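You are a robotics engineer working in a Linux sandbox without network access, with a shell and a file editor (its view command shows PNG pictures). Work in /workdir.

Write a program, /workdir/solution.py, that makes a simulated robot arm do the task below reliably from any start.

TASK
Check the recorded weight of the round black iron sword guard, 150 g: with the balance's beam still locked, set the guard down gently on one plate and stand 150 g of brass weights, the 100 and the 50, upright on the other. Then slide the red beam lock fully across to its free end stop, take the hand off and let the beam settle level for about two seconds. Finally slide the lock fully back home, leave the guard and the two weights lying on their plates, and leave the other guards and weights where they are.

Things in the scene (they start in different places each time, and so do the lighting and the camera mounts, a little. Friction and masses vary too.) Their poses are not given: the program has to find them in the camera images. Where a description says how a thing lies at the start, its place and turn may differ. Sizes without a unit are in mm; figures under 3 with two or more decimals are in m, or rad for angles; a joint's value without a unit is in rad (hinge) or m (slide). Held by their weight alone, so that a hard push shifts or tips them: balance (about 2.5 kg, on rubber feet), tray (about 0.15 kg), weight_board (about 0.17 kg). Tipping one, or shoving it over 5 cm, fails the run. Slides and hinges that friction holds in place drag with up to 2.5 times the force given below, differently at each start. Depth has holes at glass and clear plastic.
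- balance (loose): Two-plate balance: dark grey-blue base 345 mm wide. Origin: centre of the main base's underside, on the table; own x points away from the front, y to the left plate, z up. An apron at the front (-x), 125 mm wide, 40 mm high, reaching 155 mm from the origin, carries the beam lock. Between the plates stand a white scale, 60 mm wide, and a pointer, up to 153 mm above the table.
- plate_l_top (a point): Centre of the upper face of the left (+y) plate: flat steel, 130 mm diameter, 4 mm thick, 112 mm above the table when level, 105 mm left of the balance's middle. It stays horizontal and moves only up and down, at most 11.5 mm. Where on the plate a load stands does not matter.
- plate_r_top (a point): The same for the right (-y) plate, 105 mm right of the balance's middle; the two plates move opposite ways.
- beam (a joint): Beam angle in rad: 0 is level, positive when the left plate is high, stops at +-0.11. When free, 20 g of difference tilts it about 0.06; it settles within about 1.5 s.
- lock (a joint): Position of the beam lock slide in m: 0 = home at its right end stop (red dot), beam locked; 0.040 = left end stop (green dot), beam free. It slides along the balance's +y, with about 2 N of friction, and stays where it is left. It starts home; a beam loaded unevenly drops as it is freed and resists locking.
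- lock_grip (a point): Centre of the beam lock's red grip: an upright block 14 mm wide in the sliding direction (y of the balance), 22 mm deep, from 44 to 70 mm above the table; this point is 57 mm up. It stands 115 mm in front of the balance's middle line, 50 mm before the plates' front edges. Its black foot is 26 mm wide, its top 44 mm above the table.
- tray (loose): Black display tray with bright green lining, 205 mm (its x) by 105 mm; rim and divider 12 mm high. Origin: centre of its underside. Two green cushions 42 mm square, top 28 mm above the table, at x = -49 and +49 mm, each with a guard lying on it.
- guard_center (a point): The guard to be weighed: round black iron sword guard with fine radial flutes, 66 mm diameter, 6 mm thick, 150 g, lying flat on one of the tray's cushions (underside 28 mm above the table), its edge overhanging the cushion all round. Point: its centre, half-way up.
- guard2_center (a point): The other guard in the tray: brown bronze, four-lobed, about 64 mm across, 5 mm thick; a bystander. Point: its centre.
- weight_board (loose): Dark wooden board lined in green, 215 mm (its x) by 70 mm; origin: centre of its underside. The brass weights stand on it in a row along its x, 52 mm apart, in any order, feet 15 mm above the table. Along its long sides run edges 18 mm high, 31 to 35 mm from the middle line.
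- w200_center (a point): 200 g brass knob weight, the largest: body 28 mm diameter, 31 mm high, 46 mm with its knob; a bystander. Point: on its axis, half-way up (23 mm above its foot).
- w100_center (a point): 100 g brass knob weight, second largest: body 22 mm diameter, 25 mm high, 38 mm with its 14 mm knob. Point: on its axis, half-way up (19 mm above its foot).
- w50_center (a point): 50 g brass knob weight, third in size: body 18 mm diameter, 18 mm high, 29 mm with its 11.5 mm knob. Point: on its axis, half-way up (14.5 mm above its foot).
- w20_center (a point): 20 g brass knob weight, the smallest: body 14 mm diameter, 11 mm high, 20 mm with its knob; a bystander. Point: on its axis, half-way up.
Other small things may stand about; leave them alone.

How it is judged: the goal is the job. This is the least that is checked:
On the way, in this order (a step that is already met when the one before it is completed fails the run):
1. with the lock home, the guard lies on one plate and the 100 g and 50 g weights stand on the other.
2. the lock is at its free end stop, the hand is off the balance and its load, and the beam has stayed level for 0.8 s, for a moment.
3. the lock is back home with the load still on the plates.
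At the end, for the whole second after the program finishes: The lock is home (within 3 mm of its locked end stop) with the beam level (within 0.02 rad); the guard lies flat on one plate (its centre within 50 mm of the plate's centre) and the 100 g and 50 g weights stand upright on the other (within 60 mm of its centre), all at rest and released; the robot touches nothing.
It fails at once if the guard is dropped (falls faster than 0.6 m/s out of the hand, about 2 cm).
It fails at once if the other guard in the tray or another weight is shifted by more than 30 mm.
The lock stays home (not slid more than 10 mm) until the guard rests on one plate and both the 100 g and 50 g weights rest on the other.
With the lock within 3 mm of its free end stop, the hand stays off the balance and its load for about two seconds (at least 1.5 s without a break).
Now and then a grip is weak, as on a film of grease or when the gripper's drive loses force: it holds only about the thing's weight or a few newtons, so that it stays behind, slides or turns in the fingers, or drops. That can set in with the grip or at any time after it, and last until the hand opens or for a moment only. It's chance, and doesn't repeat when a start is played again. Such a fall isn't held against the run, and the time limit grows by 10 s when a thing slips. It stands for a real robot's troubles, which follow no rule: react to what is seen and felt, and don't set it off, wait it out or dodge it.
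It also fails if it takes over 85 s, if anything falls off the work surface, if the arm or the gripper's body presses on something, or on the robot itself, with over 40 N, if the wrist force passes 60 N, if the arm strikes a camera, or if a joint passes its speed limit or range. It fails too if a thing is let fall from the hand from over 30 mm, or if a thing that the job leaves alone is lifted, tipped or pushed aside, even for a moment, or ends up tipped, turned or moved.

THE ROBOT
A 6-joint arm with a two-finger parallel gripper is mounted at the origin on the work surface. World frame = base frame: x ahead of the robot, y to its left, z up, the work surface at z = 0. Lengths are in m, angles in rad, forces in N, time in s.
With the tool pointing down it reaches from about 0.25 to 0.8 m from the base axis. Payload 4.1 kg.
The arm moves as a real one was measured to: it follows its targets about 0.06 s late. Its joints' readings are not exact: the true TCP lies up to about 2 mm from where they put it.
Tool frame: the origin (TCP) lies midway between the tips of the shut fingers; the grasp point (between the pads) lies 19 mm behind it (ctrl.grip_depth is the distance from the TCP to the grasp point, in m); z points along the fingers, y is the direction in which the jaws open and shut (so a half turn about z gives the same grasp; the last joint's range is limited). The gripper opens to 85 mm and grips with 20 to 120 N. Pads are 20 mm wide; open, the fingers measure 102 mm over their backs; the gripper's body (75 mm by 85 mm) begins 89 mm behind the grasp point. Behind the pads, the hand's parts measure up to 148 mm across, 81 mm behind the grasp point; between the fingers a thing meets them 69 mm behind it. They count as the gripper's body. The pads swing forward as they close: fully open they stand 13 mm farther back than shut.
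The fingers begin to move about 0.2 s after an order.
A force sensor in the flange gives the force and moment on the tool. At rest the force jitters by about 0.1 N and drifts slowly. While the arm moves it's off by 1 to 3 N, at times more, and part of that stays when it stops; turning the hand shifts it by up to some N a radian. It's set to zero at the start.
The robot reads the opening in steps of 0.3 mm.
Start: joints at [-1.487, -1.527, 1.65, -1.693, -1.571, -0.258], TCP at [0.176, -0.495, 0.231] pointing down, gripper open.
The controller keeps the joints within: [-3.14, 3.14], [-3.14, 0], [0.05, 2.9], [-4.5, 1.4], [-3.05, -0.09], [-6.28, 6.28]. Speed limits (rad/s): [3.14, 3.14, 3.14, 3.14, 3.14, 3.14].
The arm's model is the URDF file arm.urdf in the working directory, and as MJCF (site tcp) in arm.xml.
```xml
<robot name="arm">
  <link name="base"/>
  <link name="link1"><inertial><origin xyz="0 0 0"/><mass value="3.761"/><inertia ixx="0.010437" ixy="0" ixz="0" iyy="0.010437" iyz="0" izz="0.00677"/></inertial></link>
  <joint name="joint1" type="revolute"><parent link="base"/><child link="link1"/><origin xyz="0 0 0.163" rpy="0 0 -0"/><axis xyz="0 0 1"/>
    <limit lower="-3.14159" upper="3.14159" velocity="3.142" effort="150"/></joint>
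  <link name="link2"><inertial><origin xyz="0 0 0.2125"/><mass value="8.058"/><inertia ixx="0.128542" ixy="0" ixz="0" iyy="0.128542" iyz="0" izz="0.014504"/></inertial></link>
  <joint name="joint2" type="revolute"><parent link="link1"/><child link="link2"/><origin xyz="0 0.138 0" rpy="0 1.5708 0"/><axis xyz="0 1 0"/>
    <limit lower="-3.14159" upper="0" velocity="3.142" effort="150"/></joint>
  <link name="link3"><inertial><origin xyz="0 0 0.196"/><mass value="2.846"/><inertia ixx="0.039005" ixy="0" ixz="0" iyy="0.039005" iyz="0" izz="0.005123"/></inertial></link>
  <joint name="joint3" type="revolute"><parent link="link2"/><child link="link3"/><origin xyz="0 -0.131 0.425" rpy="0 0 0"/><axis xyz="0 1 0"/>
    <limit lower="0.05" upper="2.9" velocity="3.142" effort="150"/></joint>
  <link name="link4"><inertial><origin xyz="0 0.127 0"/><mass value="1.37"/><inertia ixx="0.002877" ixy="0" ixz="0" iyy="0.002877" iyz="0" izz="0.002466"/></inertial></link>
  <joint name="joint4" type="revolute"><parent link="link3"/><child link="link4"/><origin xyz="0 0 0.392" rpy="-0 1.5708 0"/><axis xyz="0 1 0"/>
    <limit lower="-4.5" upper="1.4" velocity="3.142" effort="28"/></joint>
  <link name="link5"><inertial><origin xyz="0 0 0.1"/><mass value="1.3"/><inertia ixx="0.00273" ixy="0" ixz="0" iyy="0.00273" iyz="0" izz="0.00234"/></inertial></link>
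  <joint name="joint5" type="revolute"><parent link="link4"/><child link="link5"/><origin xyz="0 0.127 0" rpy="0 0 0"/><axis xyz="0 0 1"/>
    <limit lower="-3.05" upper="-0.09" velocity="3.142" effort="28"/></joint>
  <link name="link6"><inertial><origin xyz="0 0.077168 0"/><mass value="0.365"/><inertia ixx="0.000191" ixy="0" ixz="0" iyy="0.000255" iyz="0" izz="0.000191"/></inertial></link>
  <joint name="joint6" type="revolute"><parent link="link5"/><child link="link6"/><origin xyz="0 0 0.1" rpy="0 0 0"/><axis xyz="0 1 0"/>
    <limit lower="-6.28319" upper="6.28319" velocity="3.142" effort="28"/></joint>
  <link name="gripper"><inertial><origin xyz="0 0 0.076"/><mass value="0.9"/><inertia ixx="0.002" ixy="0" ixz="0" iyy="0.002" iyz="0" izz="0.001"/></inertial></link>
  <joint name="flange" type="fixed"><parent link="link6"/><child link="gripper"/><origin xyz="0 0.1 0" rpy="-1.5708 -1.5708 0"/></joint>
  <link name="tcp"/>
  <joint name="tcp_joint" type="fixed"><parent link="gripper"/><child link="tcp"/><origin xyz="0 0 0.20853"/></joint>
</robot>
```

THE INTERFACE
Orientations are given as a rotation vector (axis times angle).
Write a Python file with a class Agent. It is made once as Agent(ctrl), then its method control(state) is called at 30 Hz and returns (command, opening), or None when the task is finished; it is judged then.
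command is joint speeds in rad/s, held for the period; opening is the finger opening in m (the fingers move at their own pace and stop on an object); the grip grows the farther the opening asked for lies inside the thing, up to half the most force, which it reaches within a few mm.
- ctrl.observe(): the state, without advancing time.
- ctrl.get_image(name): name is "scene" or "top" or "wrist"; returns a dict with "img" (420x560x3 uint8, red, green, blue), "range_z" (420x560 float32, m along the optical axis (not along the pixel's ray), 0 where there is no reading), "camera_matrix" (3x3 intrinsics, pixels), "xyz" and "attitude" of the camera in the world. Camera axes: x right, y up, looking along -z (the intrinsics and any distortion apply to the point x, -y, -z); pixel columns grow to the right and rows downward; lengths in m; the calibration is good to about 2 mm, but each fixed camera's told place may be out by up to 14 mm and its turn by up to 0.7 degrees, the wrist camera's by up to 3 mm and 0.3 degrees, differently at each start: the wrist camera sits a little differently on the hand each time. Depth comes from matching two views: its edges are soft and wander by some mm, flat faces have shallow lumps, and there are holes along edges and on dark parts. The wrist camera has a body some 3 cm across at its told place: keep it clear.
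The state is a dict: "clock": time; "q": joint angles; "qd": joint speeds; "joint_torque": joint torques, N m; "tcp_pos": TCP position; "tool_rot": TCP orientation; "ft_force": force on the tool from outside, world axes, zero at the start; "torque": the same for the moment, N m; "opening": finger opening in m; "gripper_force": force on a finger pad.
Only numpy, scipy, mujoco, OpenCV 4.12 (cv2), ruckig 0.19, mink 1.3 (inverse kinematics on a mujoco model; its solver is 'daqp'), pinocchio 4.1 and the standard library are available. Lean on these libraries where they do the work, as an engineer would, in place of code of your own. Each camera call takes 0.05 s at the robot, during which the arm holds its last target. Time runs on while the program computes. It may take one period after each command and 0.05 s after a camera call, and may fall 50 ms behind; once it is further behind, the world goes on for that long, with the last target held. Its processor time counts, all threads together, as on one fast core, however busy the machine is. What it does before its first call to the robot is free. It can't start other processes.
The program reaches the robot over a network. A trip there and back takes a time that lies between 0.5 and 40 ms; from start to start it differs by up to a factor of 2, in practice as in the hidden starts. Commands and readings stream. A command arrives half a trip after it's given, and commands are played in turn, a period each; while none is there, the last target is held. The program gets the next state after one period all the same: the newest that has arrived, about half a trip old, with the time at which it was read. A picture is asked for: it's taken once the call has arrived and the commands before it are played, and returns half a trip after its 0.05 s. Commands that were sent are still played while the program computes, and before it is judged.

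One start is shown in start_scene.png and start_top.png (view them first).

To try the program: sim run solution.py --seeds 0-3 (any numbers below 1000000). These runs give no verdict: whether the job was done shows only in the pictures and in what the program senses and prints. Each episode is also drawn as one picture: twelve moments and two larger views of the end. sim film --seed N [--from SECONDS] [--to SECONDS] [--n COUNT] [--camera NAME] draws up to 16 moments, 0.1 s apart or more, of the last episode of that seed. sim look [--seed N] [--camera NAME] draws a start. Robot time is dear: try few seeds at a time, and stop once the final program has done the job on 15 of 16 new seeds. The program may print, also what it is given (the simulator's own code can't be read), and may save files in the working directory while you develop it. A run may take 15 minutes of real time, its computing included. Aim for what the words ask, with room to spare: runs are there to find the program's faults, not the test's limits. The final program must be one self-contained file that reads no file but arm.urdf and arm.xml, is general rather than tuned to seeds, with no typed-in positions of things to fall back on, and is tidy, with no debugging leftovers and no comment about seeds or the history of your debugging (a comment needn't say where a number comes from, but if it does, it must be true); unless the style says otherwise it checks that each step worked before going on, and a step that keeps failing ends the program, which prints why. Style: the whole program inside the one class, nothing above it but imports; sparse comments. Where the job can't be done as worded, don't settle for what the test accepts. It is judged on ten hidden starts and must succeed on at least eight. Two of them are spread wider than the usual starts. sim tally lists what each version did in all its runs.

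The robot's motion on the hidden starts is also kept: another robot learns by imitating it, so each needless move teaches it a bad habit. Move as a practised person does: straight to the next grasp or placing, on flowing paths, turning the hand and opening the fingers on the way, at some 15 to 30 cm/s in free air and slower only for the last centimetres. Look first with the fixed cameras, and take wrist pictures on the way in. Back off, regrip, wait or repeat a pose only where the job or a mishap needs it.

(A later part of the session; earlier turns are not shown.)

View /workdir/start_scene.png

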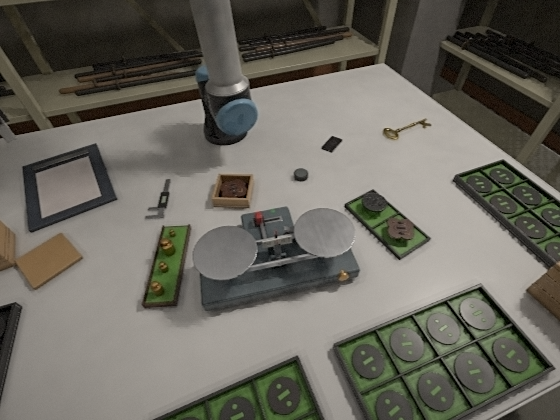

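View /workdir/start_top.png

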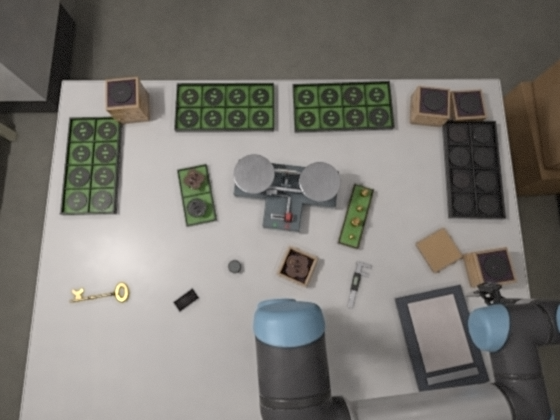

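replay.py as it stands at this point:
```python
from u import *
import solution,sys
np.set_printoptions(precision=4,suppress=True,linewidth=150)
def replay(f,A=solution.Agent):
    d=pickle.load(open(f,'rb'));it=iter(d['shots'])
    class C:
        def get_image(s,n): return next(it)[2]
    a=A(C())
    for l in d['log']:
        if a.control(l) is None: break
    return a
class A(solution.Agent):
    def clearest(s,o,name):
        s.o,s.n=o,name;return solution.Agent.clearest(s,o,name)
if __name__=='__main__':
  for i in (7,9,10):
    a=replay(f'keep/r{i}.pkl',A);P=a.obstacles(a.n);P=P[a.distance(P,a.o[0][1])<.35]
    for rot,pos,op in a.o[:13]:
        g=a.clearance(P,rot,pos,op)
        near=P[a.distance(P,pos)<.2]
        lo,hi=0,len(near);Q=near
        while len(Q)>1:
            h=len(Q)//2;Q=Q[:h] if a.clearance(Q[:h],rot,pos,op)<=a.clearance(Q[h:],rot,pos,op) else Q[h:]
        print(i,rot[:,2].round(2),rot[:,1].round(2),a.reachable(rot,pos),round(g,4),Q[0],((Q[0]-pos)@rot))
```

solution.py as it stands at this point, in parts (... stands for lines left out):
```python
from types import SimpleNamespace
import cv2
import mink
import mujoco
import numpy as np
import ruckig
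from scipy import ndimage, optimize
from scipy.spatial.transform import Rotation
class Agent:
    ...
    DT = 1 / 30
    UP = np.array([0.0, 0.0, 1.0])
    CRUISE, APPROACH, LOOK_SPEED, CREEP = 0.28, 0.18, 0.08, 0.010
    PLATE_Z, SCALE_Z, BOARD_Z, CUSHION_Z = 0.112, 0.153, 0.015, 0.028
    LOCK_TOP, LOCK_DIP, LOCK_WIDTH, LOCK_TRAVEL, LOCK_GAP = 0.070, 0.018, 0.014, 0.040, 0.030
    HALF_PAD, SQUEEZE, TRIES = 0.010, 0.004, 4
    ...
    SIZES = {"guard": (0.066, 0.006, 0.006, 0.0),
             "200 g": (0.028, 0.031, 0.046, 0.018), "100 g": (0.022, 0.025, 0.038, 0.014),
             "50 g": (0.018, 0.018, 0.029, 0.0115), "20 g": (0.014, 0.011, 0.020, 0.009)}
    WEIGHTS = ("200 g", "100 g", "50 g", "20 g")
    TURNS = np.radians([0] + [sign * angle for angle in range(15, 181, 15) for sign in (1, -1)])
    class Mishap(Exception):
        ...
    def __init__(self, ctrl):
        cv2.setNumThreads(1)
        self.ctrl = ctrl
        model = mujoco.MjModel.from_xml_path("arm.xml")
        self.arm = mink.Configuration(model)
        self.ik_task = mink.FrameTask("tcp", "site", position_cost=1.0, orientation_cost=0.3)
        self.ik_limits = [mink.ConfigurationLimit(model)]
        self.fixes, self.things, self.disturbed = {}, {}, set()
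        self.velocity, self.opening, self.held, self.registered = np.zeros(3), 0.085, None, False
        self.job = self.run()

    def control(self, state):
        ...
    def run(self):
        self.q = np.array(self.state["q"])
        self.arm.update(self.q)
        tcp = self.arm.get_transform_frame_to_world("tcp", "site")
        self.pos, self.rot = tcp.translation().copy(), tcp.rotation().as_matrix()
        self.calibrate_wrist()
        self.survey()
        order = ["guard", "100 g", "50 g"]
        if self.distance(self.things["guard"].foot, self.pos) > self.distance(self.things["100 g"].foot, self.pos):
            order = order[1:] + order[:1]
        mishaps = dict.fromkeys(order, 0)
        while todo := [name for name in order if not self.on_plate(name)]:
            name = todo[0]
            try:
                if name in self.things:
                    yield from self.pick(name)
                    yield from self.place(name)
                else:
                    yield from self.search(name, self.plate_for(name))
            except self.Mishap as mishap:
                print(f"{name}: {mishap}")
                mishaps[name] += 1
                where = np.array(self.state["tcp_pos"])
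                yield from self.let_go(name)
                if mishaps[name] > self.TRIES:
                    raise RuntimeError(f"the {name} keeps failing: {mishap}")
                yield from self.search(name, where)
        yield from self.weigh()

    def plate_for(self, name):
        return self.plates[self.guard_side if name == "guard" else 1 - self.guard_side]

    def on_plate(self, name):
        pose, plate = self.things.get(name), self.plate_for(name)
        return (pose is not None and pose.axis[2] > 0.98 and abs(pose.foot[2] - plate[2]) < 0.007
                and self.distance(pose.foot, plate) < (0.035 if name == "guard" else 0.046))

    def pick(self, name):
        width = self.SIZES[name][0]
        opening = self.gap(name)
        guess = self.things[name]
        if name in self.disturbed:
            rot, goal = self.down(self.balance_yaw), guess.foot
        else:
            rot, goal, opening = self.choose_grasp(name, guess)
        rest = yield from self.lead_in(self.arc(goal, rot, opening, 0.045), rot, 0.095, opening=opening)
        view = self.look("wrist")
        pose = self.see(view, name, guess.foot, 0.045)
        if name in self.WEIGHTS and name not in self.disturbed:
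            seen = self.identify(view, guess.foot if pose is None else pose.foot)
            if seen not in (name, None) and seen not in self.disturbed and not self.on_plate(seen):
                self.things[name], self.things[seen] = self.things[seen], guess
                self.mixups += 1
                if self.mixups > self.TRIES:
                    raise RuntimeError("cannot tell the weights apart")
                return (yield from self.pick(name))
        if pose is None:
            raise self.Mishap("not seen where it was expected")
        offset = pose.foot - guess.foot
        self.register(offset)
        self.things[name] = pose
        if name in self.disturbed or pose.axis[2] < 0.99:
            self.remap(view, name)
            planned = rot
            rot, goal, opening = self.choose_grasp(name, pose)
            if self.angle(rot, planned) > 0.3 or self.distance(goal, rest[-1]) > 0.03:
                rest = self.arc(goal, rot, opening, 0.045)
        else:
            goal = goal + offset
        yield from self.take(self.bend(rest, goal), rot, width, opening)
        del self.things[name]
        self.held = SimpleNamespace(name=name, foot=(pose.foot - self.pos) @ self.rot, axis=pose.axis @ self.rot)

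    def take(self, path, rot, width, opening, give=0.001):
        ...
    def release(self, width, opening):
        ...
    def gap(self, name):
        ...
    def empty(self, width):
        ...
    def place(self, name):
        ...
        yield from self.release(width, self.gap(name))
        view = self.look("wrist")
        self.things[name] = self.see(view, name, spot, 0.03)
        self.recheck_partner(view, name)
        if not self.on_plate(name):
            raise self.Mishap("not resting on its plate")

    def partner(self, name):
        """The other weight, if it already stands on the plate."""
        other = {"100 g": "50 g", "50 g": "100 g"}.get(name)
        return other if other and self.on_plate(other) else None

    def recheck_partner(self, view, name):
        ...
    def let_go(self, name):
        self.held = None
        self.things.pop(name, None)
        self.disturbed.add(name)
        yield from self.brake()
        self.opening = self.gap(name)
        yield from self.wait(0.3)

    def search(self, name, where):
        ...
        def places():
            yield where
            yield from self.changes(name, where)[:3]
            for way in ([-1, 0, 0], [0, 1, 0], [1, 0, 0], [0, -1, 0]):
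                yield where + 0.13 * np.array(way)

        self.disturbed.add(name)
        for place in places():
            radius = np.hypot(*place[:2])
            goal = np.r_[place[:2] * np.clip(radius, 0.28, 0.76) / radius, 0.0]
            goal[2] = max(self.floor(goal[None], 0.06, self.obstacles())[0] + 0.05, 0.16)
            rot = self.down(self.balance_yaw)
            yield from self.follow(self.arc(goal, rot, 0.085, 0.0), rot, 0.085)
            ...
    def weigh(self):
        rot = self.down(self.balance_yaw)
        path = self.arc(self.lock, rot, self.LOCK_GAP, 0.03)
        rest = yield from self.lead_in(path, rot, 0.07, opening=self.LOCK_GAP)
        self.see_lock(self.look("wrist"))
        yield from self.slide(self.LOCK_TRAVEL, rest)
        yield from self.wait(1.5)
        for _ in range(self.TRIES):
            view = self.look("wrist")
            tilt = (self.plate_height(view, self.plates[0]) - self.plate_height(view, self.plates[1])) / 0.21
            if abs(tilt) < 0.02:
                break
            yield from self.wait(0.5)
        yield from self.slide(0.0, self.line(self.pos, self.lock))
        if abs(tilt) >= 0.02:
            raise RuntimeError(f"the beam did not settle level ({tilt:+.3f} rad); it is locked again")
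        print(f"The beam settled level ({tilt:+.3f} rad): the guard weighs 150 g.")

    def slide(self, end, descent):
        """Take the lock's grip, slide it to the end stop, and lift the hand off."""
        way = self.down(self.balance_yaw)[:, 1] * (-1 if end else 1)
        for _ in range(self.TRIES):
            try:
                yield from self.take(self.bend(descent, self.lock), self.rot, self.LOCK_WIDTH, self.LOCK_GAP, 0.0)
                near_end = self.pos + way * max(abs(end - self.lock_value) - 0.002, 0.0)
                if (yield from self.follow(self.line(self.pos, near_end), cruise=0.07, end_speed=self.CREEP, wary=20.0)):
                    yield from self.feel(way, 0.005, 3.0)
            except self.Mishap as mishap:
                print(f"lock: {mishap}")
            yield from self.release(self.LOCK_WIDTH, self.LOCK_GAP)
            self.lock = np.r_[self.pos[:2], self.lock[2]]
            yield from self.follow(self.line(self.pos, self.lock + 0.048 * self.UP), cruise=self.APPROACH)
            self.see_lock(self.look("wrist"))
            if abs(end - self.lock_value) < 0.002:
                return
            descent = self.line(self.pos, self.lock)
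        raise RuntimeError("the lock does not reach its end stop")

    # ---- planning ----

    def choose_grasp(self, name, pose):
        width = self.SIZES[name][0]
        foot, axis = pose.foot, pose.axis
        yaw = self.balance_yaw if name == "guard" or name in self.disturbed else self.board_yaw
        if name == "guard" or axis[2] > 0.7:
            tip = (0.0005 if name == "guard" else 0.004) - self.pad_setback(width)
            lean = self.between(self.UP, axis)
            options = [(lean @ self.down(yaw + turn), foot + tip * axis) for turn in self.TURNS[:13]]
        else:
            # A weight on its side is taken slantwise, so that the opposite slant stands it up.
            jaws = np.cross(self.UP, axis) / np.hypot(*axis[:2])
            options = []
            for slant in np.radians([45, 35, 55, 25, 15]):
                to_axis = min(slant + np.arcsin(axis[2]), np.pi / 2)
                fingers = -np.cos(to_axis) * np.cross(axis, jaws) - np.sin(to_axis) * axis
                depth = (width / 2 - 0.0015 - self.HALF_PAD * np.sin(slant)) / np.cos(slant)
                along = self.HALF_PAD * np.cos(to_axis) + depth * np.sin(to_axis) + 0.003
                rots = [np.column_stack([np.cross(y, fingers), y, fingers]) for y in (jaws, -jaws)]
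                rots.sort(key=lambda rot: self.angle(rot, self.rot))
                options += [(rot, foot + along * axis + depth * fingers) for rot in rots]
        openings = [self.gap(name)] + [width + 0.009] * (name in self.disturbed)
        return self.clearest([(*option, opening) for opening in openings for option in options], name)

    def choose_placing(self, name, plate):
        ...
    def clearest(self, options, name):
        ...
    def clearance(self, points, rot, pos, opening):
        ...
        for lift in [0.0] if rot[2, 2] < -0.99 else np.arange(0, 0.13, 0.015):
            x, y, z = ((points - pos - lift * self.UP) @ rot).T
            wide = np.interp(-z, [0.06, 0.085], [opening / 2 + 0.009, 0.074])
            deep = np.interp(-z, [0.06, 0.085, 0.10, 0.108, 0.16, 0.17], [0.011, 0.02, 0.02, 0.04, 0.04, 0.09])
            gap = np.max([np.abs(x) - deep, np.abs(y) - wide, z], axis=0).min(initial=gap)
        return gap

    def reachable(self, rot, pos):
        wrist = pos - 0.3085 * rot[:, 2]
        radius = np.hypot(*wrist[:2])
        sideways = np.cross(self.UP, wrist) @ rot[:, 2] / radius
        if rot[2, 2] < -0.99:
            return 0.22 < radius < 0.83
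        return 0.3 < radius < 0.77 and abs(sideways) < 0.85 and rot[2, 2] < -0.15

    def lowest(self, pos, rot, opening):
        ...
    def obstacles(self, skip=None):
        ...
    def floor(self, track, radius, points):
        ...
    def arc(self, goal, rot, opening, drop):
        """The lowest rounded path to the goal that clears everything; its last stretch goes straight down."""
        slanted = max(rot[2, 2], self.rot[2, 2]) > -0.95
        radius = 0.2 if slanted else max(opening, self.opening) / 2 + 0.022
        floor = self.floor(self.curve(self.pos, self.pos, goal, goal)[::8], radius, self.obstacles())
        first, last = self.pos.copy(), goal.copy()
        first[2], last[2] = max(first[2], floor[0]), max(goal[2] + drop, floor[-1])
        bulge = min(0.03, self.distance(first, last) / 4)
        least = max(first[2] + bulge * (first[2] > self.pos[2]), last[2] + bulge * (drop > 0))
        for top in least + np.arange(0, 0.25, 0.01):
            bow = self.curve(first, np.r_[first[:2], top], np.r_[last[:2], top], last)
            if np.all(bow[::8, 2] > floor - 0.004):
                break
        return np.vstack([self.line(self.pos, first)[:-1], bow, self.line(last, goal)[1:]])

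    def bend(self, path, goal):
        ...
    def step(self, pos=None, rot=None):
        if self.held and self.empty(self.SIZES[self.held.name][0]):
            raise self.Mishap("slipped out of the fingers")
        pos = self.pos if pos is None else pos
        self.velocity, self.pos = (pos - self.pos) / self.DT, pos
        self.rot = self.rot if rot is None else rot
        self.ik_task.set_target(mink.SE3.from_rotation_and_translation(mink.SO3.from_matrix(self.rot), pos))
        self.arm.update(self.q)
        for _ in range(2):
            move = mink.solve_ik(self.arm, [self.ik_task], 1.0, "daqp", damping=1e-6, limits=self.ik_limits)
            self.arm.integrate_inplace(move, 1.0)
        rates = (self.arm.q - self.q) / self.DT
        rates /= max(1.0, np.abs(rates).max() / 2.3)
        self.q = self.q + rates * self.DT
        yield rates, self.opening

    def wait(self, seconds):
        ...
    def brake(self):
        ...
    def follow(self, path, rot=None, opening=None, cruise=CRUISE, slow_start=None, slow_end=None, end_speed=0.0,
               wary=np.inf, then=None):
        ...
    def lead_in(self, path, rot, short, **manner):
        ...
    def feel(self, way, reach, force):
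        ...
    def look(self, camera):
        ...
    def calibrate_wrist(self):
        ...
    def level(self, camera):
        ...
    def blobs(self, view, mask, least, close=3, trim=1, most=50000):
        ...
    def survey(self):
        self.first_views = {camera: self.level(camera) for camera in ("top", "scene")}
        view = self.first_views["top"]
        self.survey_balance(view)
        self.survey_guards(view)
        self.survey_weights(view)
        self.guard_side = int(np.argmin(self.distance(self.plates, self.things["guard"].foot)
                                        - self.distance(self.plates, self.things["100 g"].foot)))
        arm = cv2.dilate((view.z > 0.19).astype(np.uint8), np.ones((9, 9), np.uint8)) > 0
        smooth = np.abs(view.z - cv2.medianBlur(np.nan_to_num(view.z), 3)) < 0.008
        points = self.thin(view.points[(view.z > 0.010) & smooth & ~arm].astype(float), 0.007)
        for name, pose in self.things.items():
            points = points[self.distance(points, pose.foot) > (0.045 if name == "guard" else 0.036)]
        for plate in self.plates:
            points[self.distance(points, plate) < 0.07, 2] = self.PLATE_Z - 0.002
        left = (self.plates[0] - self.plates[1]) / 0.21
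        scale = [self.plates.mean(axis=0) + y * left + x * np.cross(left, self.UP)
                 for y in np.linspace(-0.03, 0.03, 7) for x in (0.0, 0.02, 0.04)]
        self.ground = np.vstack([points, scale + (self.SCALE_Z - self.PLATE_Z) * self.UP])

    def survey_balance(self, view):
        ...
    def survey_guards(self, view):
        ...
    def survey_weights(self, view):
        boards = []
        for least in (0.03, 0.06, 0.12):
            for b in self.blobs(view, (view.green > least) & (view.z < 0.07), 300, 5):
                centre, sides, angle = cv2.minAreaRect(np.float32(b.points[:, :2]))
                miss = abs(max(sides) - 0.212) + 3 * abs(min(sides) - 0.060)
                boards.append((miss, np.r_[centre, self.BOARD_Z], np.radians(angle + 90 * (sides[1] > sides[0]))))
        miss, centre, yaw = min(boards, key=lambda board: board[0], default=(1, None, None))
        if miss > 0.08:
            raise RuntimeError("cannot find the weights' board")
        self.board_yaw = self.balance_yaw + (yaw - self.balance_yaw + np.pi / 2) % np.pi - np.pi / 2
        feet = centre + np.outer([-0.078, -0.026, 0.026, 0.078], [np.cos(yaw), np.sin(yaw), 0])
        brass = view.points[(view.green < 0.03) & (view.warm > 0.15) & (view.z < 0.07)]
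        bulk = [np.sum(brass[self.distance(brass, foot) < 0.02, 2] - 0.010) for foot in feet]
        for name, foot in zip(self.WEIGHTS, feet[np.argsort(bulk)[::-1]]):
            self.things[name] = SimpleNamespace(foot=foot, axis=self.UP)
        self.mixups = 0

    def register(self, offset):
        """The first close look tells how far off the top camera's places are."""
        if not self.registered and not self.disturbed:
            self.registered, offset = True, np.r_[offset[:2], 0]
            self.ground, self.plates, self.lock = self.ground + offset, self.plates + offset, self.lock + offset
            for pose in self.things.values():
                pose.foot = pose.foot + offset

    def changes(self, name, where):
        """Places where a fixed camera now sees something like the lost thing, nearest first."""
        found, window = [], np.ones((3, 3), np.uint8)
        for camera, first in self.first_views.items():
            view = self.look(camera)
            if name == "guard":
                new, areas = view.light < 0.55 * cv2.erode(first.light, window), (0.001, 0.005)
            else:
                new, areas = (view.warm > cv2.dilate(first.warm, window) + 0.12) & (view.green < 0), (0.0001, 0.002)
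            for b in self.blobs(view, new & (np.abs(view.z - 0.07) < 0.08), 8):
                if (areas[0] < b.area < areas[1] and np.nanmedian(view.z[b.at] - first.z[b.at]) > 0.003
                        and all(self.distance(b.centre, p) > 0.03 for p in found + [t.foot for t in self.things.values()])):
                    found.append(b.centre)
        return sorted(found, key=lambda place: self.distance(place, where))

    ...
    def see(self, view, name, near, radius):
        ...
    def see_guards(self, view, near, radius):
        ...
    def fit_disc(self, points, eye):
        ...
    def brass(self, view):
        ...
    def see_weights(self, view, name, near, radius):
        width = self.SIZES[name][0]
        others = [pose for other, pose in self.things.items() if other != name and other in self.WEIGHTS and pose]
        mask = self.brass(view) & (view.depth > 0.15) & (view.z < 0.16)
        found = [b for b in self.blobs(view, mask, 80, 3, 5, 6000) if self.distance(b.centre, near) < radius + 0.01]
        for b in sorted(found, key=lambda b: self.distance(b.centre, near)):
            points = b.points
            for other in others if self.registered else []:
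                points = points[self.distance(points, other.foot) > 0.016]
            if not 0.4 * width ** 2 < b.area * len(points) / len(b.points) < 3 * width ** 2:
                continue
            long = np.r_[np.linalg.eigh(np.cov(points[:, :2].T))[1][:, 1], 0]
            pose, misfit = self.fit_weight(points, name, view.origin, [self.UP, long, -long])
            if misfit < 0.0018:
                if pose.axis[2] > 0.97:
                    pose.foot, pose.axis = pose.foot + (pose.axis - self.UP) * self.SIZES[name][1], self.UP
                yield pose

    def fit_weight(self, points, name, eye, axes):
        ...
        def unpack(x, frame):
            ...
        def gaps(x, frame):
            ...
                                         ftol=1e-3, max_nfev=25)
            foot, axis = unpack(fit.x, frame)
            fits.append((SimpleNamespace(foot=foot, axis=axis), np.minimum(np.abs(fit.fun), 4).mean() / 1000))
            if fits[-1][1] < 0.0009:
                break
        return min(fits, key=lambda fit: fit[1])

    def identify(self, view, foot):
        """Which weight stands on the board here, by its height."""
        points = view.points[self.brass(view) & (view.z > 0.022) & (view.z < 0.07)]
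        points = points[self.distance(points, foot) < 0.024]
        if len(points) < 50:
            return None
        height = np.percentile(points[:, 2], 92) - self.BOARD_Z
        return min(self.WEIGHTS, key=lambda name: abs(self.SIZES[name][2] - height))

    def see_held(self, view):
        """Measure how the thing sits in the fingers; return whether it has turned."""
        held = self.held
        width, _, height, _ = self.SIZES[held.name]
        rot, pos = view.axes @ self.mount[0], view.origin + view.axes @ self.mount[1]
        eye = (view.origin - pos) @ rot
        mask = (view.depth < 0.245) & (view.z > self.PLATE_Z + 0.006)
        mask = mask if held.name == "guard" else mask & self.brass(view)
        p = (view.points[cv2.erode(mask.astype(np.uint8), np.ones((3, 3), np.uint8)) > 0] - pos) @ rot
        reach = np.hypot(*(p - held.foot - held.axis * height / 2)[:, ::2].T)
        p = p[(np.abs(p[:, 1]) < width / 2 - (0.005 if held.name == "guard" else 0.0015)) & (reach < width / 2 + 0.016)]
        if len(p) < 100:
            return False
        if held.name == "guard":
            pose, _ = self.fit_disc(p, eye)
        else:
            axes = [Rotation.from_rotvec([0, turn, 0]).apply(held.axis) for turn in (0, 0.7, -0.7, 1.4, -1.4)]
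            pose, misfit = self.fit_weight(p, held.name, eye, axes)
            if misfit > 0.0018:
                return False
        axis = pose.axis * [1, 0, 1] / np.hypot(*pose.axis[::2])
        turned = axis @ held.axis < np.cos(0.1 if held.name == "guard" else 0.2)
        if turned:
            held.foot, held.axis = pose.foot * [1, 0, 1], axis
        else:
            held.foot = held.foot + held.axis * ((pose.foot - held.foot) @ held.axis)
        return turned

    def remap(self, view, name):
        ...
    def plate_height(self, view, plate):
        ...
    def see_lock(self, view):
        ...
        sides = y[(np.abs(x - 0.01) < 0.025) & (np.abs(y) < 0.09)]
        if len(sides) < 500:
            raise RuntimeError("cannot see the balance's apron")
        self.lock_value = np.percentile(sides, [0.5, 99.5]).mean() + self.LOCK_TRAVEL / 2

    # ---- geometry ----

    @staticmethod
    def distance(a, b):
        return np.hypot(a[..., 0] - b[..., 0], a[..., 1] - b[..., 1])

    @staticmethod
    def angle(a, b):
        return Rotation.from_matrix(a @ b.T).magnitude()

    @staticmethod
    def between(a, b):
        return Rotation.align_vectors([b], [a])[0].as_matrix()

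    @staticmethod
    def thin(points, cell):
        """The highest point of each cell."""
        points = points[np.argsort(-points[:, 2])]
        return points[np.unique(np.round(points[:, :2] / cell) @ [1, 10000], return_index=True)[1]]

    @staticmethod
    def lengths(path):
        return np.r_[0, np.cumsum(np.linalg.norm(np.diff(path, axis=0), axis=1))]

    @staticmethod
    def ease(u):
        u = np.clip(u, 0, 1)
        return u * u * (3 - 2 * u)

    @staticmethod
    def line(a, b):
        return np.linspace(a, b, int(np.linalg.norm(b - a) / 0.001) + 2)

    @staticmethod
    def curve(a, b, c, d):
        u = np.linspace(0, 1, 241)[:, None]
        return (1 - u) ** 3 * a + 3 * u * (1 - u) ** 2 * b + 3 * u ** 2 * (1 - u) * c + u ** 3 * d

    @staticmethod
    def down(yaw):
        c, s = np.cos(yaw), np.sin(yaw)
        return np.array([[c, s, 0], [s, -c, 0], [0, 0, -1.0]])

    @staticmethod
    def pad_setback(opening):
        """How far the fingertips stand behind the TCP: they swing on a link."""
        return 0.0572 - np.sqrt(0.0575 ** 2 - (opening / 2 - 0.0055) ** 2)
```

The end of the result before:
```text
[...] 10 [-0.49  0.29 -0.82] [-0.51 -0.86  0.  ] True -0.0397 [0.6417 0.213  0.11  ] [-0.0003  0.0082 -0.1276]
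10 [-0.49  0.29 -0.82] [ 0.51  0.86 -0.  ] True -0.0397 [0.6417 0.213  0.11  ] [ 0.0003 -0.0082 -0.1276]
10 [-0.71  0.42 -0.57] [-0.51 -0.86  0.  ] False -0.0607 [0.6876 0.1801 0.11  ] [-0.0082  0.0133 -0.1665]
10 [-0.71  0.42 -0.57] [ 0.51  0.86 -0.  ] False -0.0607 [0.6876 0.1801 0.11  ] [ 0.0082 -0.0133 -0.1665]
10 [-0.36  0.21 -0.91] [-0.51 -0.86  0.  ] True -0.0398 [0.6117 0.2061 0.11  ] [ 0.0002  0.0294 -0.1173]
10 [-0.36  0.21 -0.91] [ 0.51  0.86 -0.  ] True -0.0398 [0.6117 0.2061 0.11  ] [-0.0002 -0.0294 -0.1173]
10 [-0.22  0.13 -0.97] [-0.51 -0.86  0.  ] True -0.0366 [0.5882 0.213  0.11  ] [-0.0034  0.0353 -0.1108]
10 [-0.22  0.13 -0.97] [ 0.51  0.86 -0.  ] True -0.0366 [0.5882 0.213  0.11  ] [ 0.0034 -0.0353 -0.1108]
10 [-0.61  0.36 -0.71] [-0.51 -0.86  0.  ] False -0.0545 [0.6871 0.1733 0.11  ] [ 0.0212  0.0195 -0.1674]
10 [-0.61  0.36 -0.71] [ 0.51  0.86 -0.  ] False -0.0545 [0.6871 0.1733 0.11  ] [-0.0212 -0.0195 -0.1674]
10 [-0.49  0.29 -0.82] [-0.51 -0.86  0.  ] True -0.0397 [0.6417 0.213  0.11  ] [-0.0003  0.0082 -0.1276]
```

```bash
cd /workdir; cat > e3.py <<'E'
exec(open('ed.py').read())
between("    def pick(self, name):","    def take(",'''    def pick(self, name):
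        guess = self.things[name]
        if name in self.disturbed:
            grasp = self.hand(self.down(self.balance_yaw), guess.foot, self.gap(self.SIZES[name][0]))
        else:
            grasp = self.choose_grasp(name, guess)
        rest = yield from self.lead_in(self.arc(grasp, 0.045), grasp.rot, 0.095, opening=grasp.opening)
        view = self.look("wrist")
        pose = self.see(view, name, guess.foot, 0.045)
        if self.relabel(view, name, pose):
            return (yield from self.pick(name))
        if pose is None:
            raise self.Mishap("not seen where it was expected")
        offset = pose.foot - guess.foot
        self.register(name, offset)
        self.things[name] = pose
        if name in self.disturbed or pose.axis[2] < 0.99:
            self.remap(view, name)
            grasp = self.choose_grasp(name, pose)
            if self.angle(grasp.rot, self.rot) > 0.3 or self.distance(grasp.pos, rest[-1]) > 0.03:
                rest = self.arc(grasp, 0.045)
        else:
            grasp.pos = grasp.pos + offset
        yield from self.take(self.bend(rest, grasp.pos), grasp)
        del self.things[name]
        self.held = SimpleNamespace(name=name, width=grasp.width, stands=grasp.stands,
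                                    foot=(pose.foot - self.pos) @ self.rot, axis=pose.axis @ self.rot)

''')
between("    def take(","    def partner(",'''    def take(self, path, grasp, give=0.001):
        """Come down on a thing and grip it firmly."""
        shut = grasp.width - self.SQUEEZE
        if not (yield from self.follow(path, grasp.rot, grasp.opening, self.APPROACH, slow_end=0.05, wary=12.0, then=shut)):
            raise self.Mishap("the fingers met something on the way down")
        for _ in range(self.TRIES):
            self.opening = shut
            for _ in range(round(0.8 / self.DT)):
                # The pads swing down as they squeeze, so the hand gives way.
                near = self.state["opening"] < grasp.width + 0.012
                yield from self.step(self.pos + near * min(path[-1, 2] + give - self.pos[2], 0.0005) * self.UP)
                if self.state["gripper_force"] > 12:
                    return
            if self.empty(grasp.width):
                raise self.Mishap("the fingers closed on nothing")
            yield from self.release(grasp.width, grasp.opening)
            yield from self.follow(self.line(self.pos, path[-1]))
        raise self.Mishap("the grip stays weak")

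    def release(self, width, opening):
        self.held, self.opening = None, opening
        for _ in range(round(1.0 / self.DT)):
            yield from self.step()
            if self.state["opening"] > width + 0.004:
                return
        raise RuntimeError("the fingers do not open")

    def empty(self, width):
        return self.state["gripper_force"] < 0.3 and self.state["opening"] < width - 0.6 * self.SQUEEZE

    def place(self, name):
        plate = self.plate_for(name)
        goal = self.choose_placing(name, plate)
        rest = yield from self.lead_in(self.arc(goal, 0.03), goal.rot, 0.036, slow_start=0.06)
        view = self.look("wrist")
        self.see_held(view)
        goal = self.choose_placing(name, np.r_[plate[:2], self.plate_height(view, plate)])
        if self.angle(goal.rot, self.rot) > 0.05:
            rest = yield from self.lead_in(self.arc(goal, 0.04), goal.rot, 0.025, cruise=self.APPROACH)
        view = yield from self.set_down(self.bend(rest, goal.pos), goal)
        self.recheck_partner(view, name)
        if not self.on_plate(name):
            raise self.Mishap("not resting on its plate")

    def lay_aside(self, name):
        """Move a lying weight to open table, where the hand has room to stand it up."""
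        width, _, height, _ = self.SIZES[name]
        axis = self.rot @ self.held.axis
        level = self.between(axis, axis * [1, 1, 0]) @ self.rot
        spot = self.free_spot() + (width / 2 + 0.004) * self.UP
        goal = self.clearest(self.turned_about(spot, level, self.held.foot + self.held.axis * height / 2), name)
        rest = yield from self.lead_in(self.arc(goal, 0.03), goal.rot, 0.03, slow_start=0.06)
        yield from self.set_down(rest, goal)
        if self.things[name] is None:
            raise self.Mishap("rolled away")

    def set_down(self, path, goal):
        """Lower the held thing until it touches, let go, and see how it rests."""
        held = self.held
        if (yield from self.follow(path, goal.rot, cruise=0.10, slow_end=0.03, end_speed=self.CREEP, wary=7.0)):
            if not (yield from self.feel(-self.UP, 0.012, 2.0)):
                raise RuntimeError(f"the {held.name} met no support")
        yield from self.release(held.width, goal.opening)
        view = self.look("wrist")
        self.things[held.name] = self.see(view, held.name, self.pos + self.rot @ held.foot, 0.035)
        return view

''')
rep("self.opening = self.gap(name)\n","self.opening = max(self.gap(self.SIZES[name][0]), self.gap(self.opening))\n")
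rep('''                if name in self.things:
                    yield from self.pick(name)
                    yield from self.place(name)
                else:
                    yield from self.search(name, self.plate_for(name))
            except self.Mishap as mishap:
                print(f"{name}: {mishap}")
                mishaps[name] += 1
                where = np.array(self.state["tcp_pos"])
                yield from self.let_go(name)
                if mishaps[name] > self.TRIES:
                    raise RuntimeError(f"the {name} keeps failing: {mishap}")
                yield from self.search(name, where)
''','''                if name in self.things:
                    yield from self.pick(name)
                    yield from self.place(name) if self.held.stands else self.lay_aside(name)
                else:
                    yield from self.search(name, self.plate_for(name))
            except self.Mishap as mishap:
                print(f"{name}: {mishap}")
                yield from self.let_go(name)
                yield from self.search(name, self.pos)
''')
rep('''        mishaps = dict.fromkeys(order, 0)
''','''        tries = dict.fromkeys(order, 0)
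''')
rep('''            name = todo[0]
''','''            name = todo[0]
            tries[name] += 1
            if tries[name] > self.TRIES + 1:
                raise RuntimeError(f"the {name} does not get to rest on its plate")
''')
rep("        path = self.arc(self.lock, rot, self.LOCK_GAP, 0.03)\n","        path = self.arc(self.hand(rot, self.lock, self.LOCK_GAP), 0.03)\n")
rep("yield from self.take(self.bend(descent, self.lock), self.rot, self.LOCK_WIDTH, self.LOCK_GAP, 0.0)",
    "grasp = self.hand(self.rot, self.lock, self.LOCK_GAP, self.LOCK_WIDTH)\n                yield from self.take(self.bend(descent, self.lock), grasp, give=0.0)")
rep("self.arc(goal, rot, 0.085, 0.0)","self.arc(self.hand(rot, goal, 0.085), 0.0)")
between("    def choose_grasp(","    def reachable(",'''    @staticmethod
    def hand(rot, pos, opening, width=None, stands=True):
        """A pose of the hand; as a grasp, also the width it takes and whether the thing can be set upright in it."""
        return SimpleNamespace(rot=rot, pos=pos, opening=opening, width=width, stands=stands)

    @staticmethod
    def gap(width):
        return min(width + 0.020, 0.085)

    def choose_grasp(self, name, pose):
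        upright = name == "guard" or pose.axis[2] > 0.7
        options = list(self.upright_grasps(name, pose) if upright else self.lying_grasps(name, pose))
        if name in self.disturbed:
            options += [self.hand(g.rot, g.pos, g.width + 0.009, g.width, g.stands) for g in options]
        return self.clearest(options, name)

    def upright_grasps(self, name, pose):
        width = self.SIZES[name][0]
        yaw = self.balance_yaw if name == "guard" or name in self.disturbed else self.board_yaw
        square = self.between(self.UP, pose.axis)
        for lean in self.TURNS[:7]:
            for turn in self.TURNS[:13]:
                rot = square @ self.down(yaw + turn) @ Rotation.from_rotvec([0, lean, 0]).as_matrix()
                # Leaning pads take the guard's thin edge near their lower corners.
                off = 0.006 * np.sign(lean) if name == "guard" else 0.0
                tip = (0.0005 if name == "guard" else 0.004) + (self.HALF_PAD - abs(off)) * abs(np.sin(lean))
                pos = pose.foot + tip * pose.axis + off * rot[:, 0] + self.pad_setback(width) * rot[:, 2]
                yield self.hand(rot, pos, self.gap(width), width)

    def lying_grasps(self, name, pose):
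        """Slantwise across the body, so that the opposite slant stands it up; failing that, any way to move it."""
        width, body, height, _ = self.SIZES[name]
        side = np.cross(self.UP, pose.axis) / np.hypot(*pose.axis[:2])
        below = np.cross(side, pose.axis)

        def both_ways(jaws, fingers, point, slant, span, stands):
            depth = (width / 2 - 0.0015 - self.HALF_PAD * abs(np.sin(slant))) / np.cos(slant)
            rots = [np.column_stack([np.cross(y, fingers), y, fingers]) for y in (jaws, -jaws)]
            return [self.hand(rot, point + depth * fingers, self.gap(span), span, stands)
                    for rot in sorted(rots, key=lambda rot: self.angle(rot, self.rot))]

        for slant in np.radians([45, 35, 55, 25, 15, 0, -15, -30, -45]):
            to_axis = min(slant + np.arcsin(pose.axis[2]), np.pi / 2)
            fingers = np.cos(to_axis) * below - np.sin(to_axis) * pose.axis
            point = pose.foot + pose.axis * (max(0.55 * body, 0.012) if slant > 0 else body / 2)
            yield from both_ways(side, fingers, point, slant, width, to_axis > 0.2)
        for slant in self.TURNS[:7]:
            for off in (0.0, 0.004, -0.004):
                point = pose.foot + pose.axis * height / 2 + off * side
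                yield from both_ways(pose.axis, np.cos(slant) * below + np.sin(slant) * side, point, slant, height, False)

    def choose_placing(self, name, plate):
        upright = self.between(self.rot @ self.held.axis, self.UP) @ self.rot
        spot = plate.copy()
        if other := self.partner(name):
            away = np.r_[(plate - self.things[other].foot)[:2], 0.0]
            offset = np.linalg.norm(away)
            spot += away / offset * np.clip(0.044 - offset, 0.015, 0.038)
        elif name != "guard":
            spot += 0.022 * np.cross(self.UP, upright[:, 1])
        corner = self.lowest(spot - upright @ self.held.foot, upright, self.held.width)
        spot[2] += 0.002 + max(spot[2] - corner, 0.0)
        return self.clearest(self.turned_about(spot, upright, self.held.foot), name)

    def turned_about(self, spot, rot, point):
        """Hand poses that bring a point of the held thing to the spot, the least turned first."""
        rots = Rotation.from_rotvec(np.outer(self.TURNS, self.UP)).as_matrix() @ rot
        return [self.hand(rot, spot - rot @ point, self.gap(self.held.width)) for rot in rots]

    def free_spot(self):
        view = self.first_views["top"]
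        light = np.uint8(view.light)
        plain = np.abs(view.light - cv2.medianBlur(light, 31)) < 0.12 * view.light
        bare = plain & (np.abs(cv2.medianBlur(np.nan_to_num(view.z), 5)) < 0.005) & (view.warm < 0.2)
        room = cv2.distanceTransform(np.uint8(bare), cv2.DIST_L2, 3) * view.depth / view.focal
        spots = view.points[room > 0.045] * [1, 1, 0] + self.top_error
        crowding = sum(np.maximum(0.22 - self.distance(spots, plate), 0) for plate in self.plates)
        stretch = np.maximum(np.abs(np.hypot(spots[:, 0], spots[:, 1]) - 0.52) - 0.08, 0)
        return spots[np.argmin(self.distance(spots, self.pos) + 4 * (crowding + stretch))]

    def clearest(self, options, name):
        """The first pose of the hand with room to spare, or else the one with the most room."""
        points, gaps = self.obstacles(name), []
        points = points[self.distance(points, options[0].pos) < 0.1 + 2 * points[:, 2]]
        for option in options:
            gaps.append(self.clearance(points, option) if self.reachable(option.rot, option.pos) else -1.0)
            if gaps[-1] > 0.008:
                break
        if max(gaps) < -0.002:
            raise RuntimeError(f"there is no room for the hand at the {name}")
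        return options[int(np.argmax(gaps))]

    def clearance(self, points, hand):
        """The least gap between the points and the hand as it comes straight down to its pose."""
        points, gap = points[points[:, 2] > self.lowest(hand.pos, hand.rot, hand.opening) + 0.003], 1.0
        for lift in [0.0] if hand.rot[2, 2] < -0.99 else np.arange(0, 0.13, 0.015):
            x, y, z = ((points - hand.pos - lift * self.UP) @ hand.rot).T
            wide = np.interp(-z, [0.06, 0.085], [hand.opening / 2 + 0.008, 0.074])
            deep = np.interp(-z, [0.06, 0.085], [self.HALF_PAD + 0.001, 0.02])
            fingers = np.max([np.abs(x) - deep, np.abs(y) - wide, z, -z - 0.16], axis=0)
            body = np.max([np.abs(x) - 0.038, np.abs(y) - 0.043, z + 0.105], axis=0)
            camera = np.max([np.abs(x - 0.06) - 0.035, np.abs(y) - 0.05, z + 0.165], axis=0)
            wrist = np.maximum(np.hypot(x, y) - 0.07, z + 0.24)
            gap = np.min([fingers, body, camera, wrist], initial=gap)
            if gap < -0.002:
                break
        return gap

''')
between("    def arc(","        first[2], last[2]",'''    def arc(self, hand, drop):
        """The lowest rounded path to a pose of the hand that clears everything; its last stretch goes straight down."""
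        goal, slanted = hand.pos, max(hand.rot[2, 2], self.rot[2, 2]) > -0.95
        radius = 0.2 if slanted else max(self.opening, 0.0 if self.held else hand.opening) / 2 + 0.024
        floor = self.floor(self.curve(self.pos, self.pos, goal, goal)[::8], radius, self.obstacles())
        first, last = self.pos.copy(), goal.copy()
''')
rep("self.empty(self.SIZES[self.held.name][0])","self.empty(self.held.width)")
rep('''            points[self.distance(points, plate) < 0.07, 2] = self.PLATE_Z - 0.002
''','''            points[(self.distance(points, plate) < 0.07) & (points[:, 2] > 0.1), 2] = self.PLATE_Z - 0.002
''')
between("    def register(","    def changes(",'''    def register(self, name, offset):
        """A close look at a thing that has not been moved tells how far off the top camera's places are."""
        if self.disturbed:
            return
        offset, first = offset * [1, 1, 0], not self.top_error.any()
        if first:
            self.top_error = offset
            self.ground, self.plates, self.lock = self.ground + offset, self.plates + offset, self.lock + offset
        for other, pose in self.things.items():
            if first or name in self.WEIGHTS and other in self.WEIGHTS and not self.on_plate(other):
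                pose.foot = pose.foot + offset

''')
rep("self.velocity, self.opening, self.held, self.registered = np.zeros(3), 0.085, None, False",
    "self.top_error, self.mixups = np.zeros(3), 0\n        self.velocity, self.opening, self.held = np.zeros(3), 0.085, None")
rep("        self.mixups = 0\n","")
rep('''        others = [pose for other, pose in self.things.items() if other != name and other in self.WEIGHTS and pose]
''','''        others = [other for other in self.WEIGHTS if other != name and self.things.get(other)]
''')
rep('''            for other in others if self.registered else []:
                points = points[self.distance(points, other.foot) > 0.016]
            if not 0.4 * width ** 2 < b.area * len(points) / len(b.points) < 3 * width ** 2:
''','''            for other in others:
                points = points[self.distance(points, self.things[other].foot) > self.SIZES[other][0] / 2 + 0.005]
            share = len(points) / len(b.points)
            if share < 0.25 or not 0.4 * width ** 2 < b.area * share < 3 * width ** 2:
''')
between("    def identify(","    def see_held(",'''    def relabel(self, view, name, pose):
        """Check a weight on the board by its height; if it is another one, swap the two and return True."""
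        if name == "guard" or name in self.disturbed or self.disturbed and (pose is None or pose.axis[2] < 0.99):
            return False
        points = view.points[self.brass(view) & (view.z > 0.022) & (view.z < 0.07)]
        points = points[self.distance(points, (pose or self.things[name]).foot) < 0.024]
        if len(points) < 50:
            return False
        height = np.percentile(points[:, 2], 92) - self.BOARD_Z
        seen = min(self.WEIGHTS, key=lambda other: abs(self.SIZES[other][2] - height))
        if seen == name:
            return False
        self.mixups += 1
        if self.mixups > self.TRIES or seen in self.disturbed or self.on_plate(seen):
            raise RuntimeError("cannot tell the weights apart")
        self.things[name], self.things[seen] = self.things[seen], self.things[name]
        return True

''')
rep('"""Measure how the thing sits in the fingers; return whether it has turned."""','"""Measure whether the thing has slid or turned in the fingers."""')
rep('''        if len(p) < 100:
            return False
''','''        if len(p) < 100:
            return
''')
rep('''            if misfit > 0.0018:
                return False
''','''            if misfit > 0.0018:
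                return
''')
rep('''        turned = axis @ held.axis < np.cos(0.1 if held.name == "guard" else 0.2)
        if turned:
''','''        if axis @ held.axis < np.cos(0.1 if held.name == "guard" else 0.2):
''')
rep("        return turned\n","")
open('solution.py','w').write(s)
E
python e3.py; cat > t3.py <<'E'
from replay import *
for i in (7,9,10):
    d=pickle.load(open(f'keep/r{i}.pkl','rb'))
    class C:
        def get_image(s,n): return s.d if s.d else [x[2] for x in d['shots'] if x[0]==n][0]
    c=C();c.d=None;a=solution.Agent(c);a.control(d['log'][0])
    W=[s for s in d['shots'] if s[0]=='wrist']
    n0='guard' if i!=9 else '100 g';c.d=W[1][2];p=a.see(a.look('wrist'),n0,a.things[n0].foot,.045);a.register(n0,p.foot-a.things[n0].foot)
    name='guard' if i==7 else '50 g';a.things.pop(name);a.disturbed.add(name)
    if i!=7: a.things.pop('100 g')
    c.d=W[-1][2];a.pos,a.rot=W[-1][3:];v=a.look('wrist');p=a.things[name]=a.see(v,name,a.pos,.08);a.remap(v,name)
    import time;t=time.time();g=a.choose_grasp(name,p);print(i,p,g,a.clearance(a.obstacles(name),g),time.time()-t,a.free_spot(),a.lowest(g.pos,g.rot,g.width))
E
python t3.py
```

```text
7 namespace(foot=array([ 0.6157, -0.2778,  0.0084]), axis=array([-0.1232,  0.2162,  0.9685])) namespace(rot=array([[ 0.0505,  0.9887,  0.1411],
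       [ 0.9974, -0.0572,  0.0434],
       [ 0.051 ,  0.1386, -0.989 ]]), pos=array([ 0.6168, -0.2712,  0.0036]), opening=0.085, width=0.066, stands=True) 0.016625476992939404 0.018790483474731445 [ 0.4847 -0.3118 -0.    ] 0.009704907202936073
9 namespace(foot=array([ 0.5386, -0.196 ,  0.0095]), axis=array([0.3989, 0.9169, 0.0117])) namespace(rot=array([[ 0.3989,  0.917 ,  0.    ],
       [ 0.917 , -0.3989, -0.    ],
       [-0.    , -0.    , -1.    ]]), pos=array([ 0.5422, -0.1878,  0.0022]), opening=0.038, width=0.018, stands=np.False_) 0.033369406544982695 0.013933897018432617 [ 0.4884 -0.2466  0.    ] 0.0019609007465860116
Traceback (most recent call last):
  File "/workdir/t3.py", line 12, in <module>
    import time;t=time.time();g=a.choose_grasp(name,p);print(i,p,g,a.clearance(a.obstacles(name),g),time.time()-t,a.free_spot(),a.lowest(g.pos,g.rot,g.width))
                                ~~~~~~~~~~~~~~^^^^^^^^
  File "/workdir/solution.py", line 287, in choose_grasp
    return self.clearest(options, name)
           ~~~~~~~~~~~~~^^^^^^^^^^^^^^^
  File "/workdir/solution.py", line 362, in clearest
    raise RuntimeError(f"there is no room for the hand at the {name}")
RuntimeError: there is no room for the hand at the 50 g
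```

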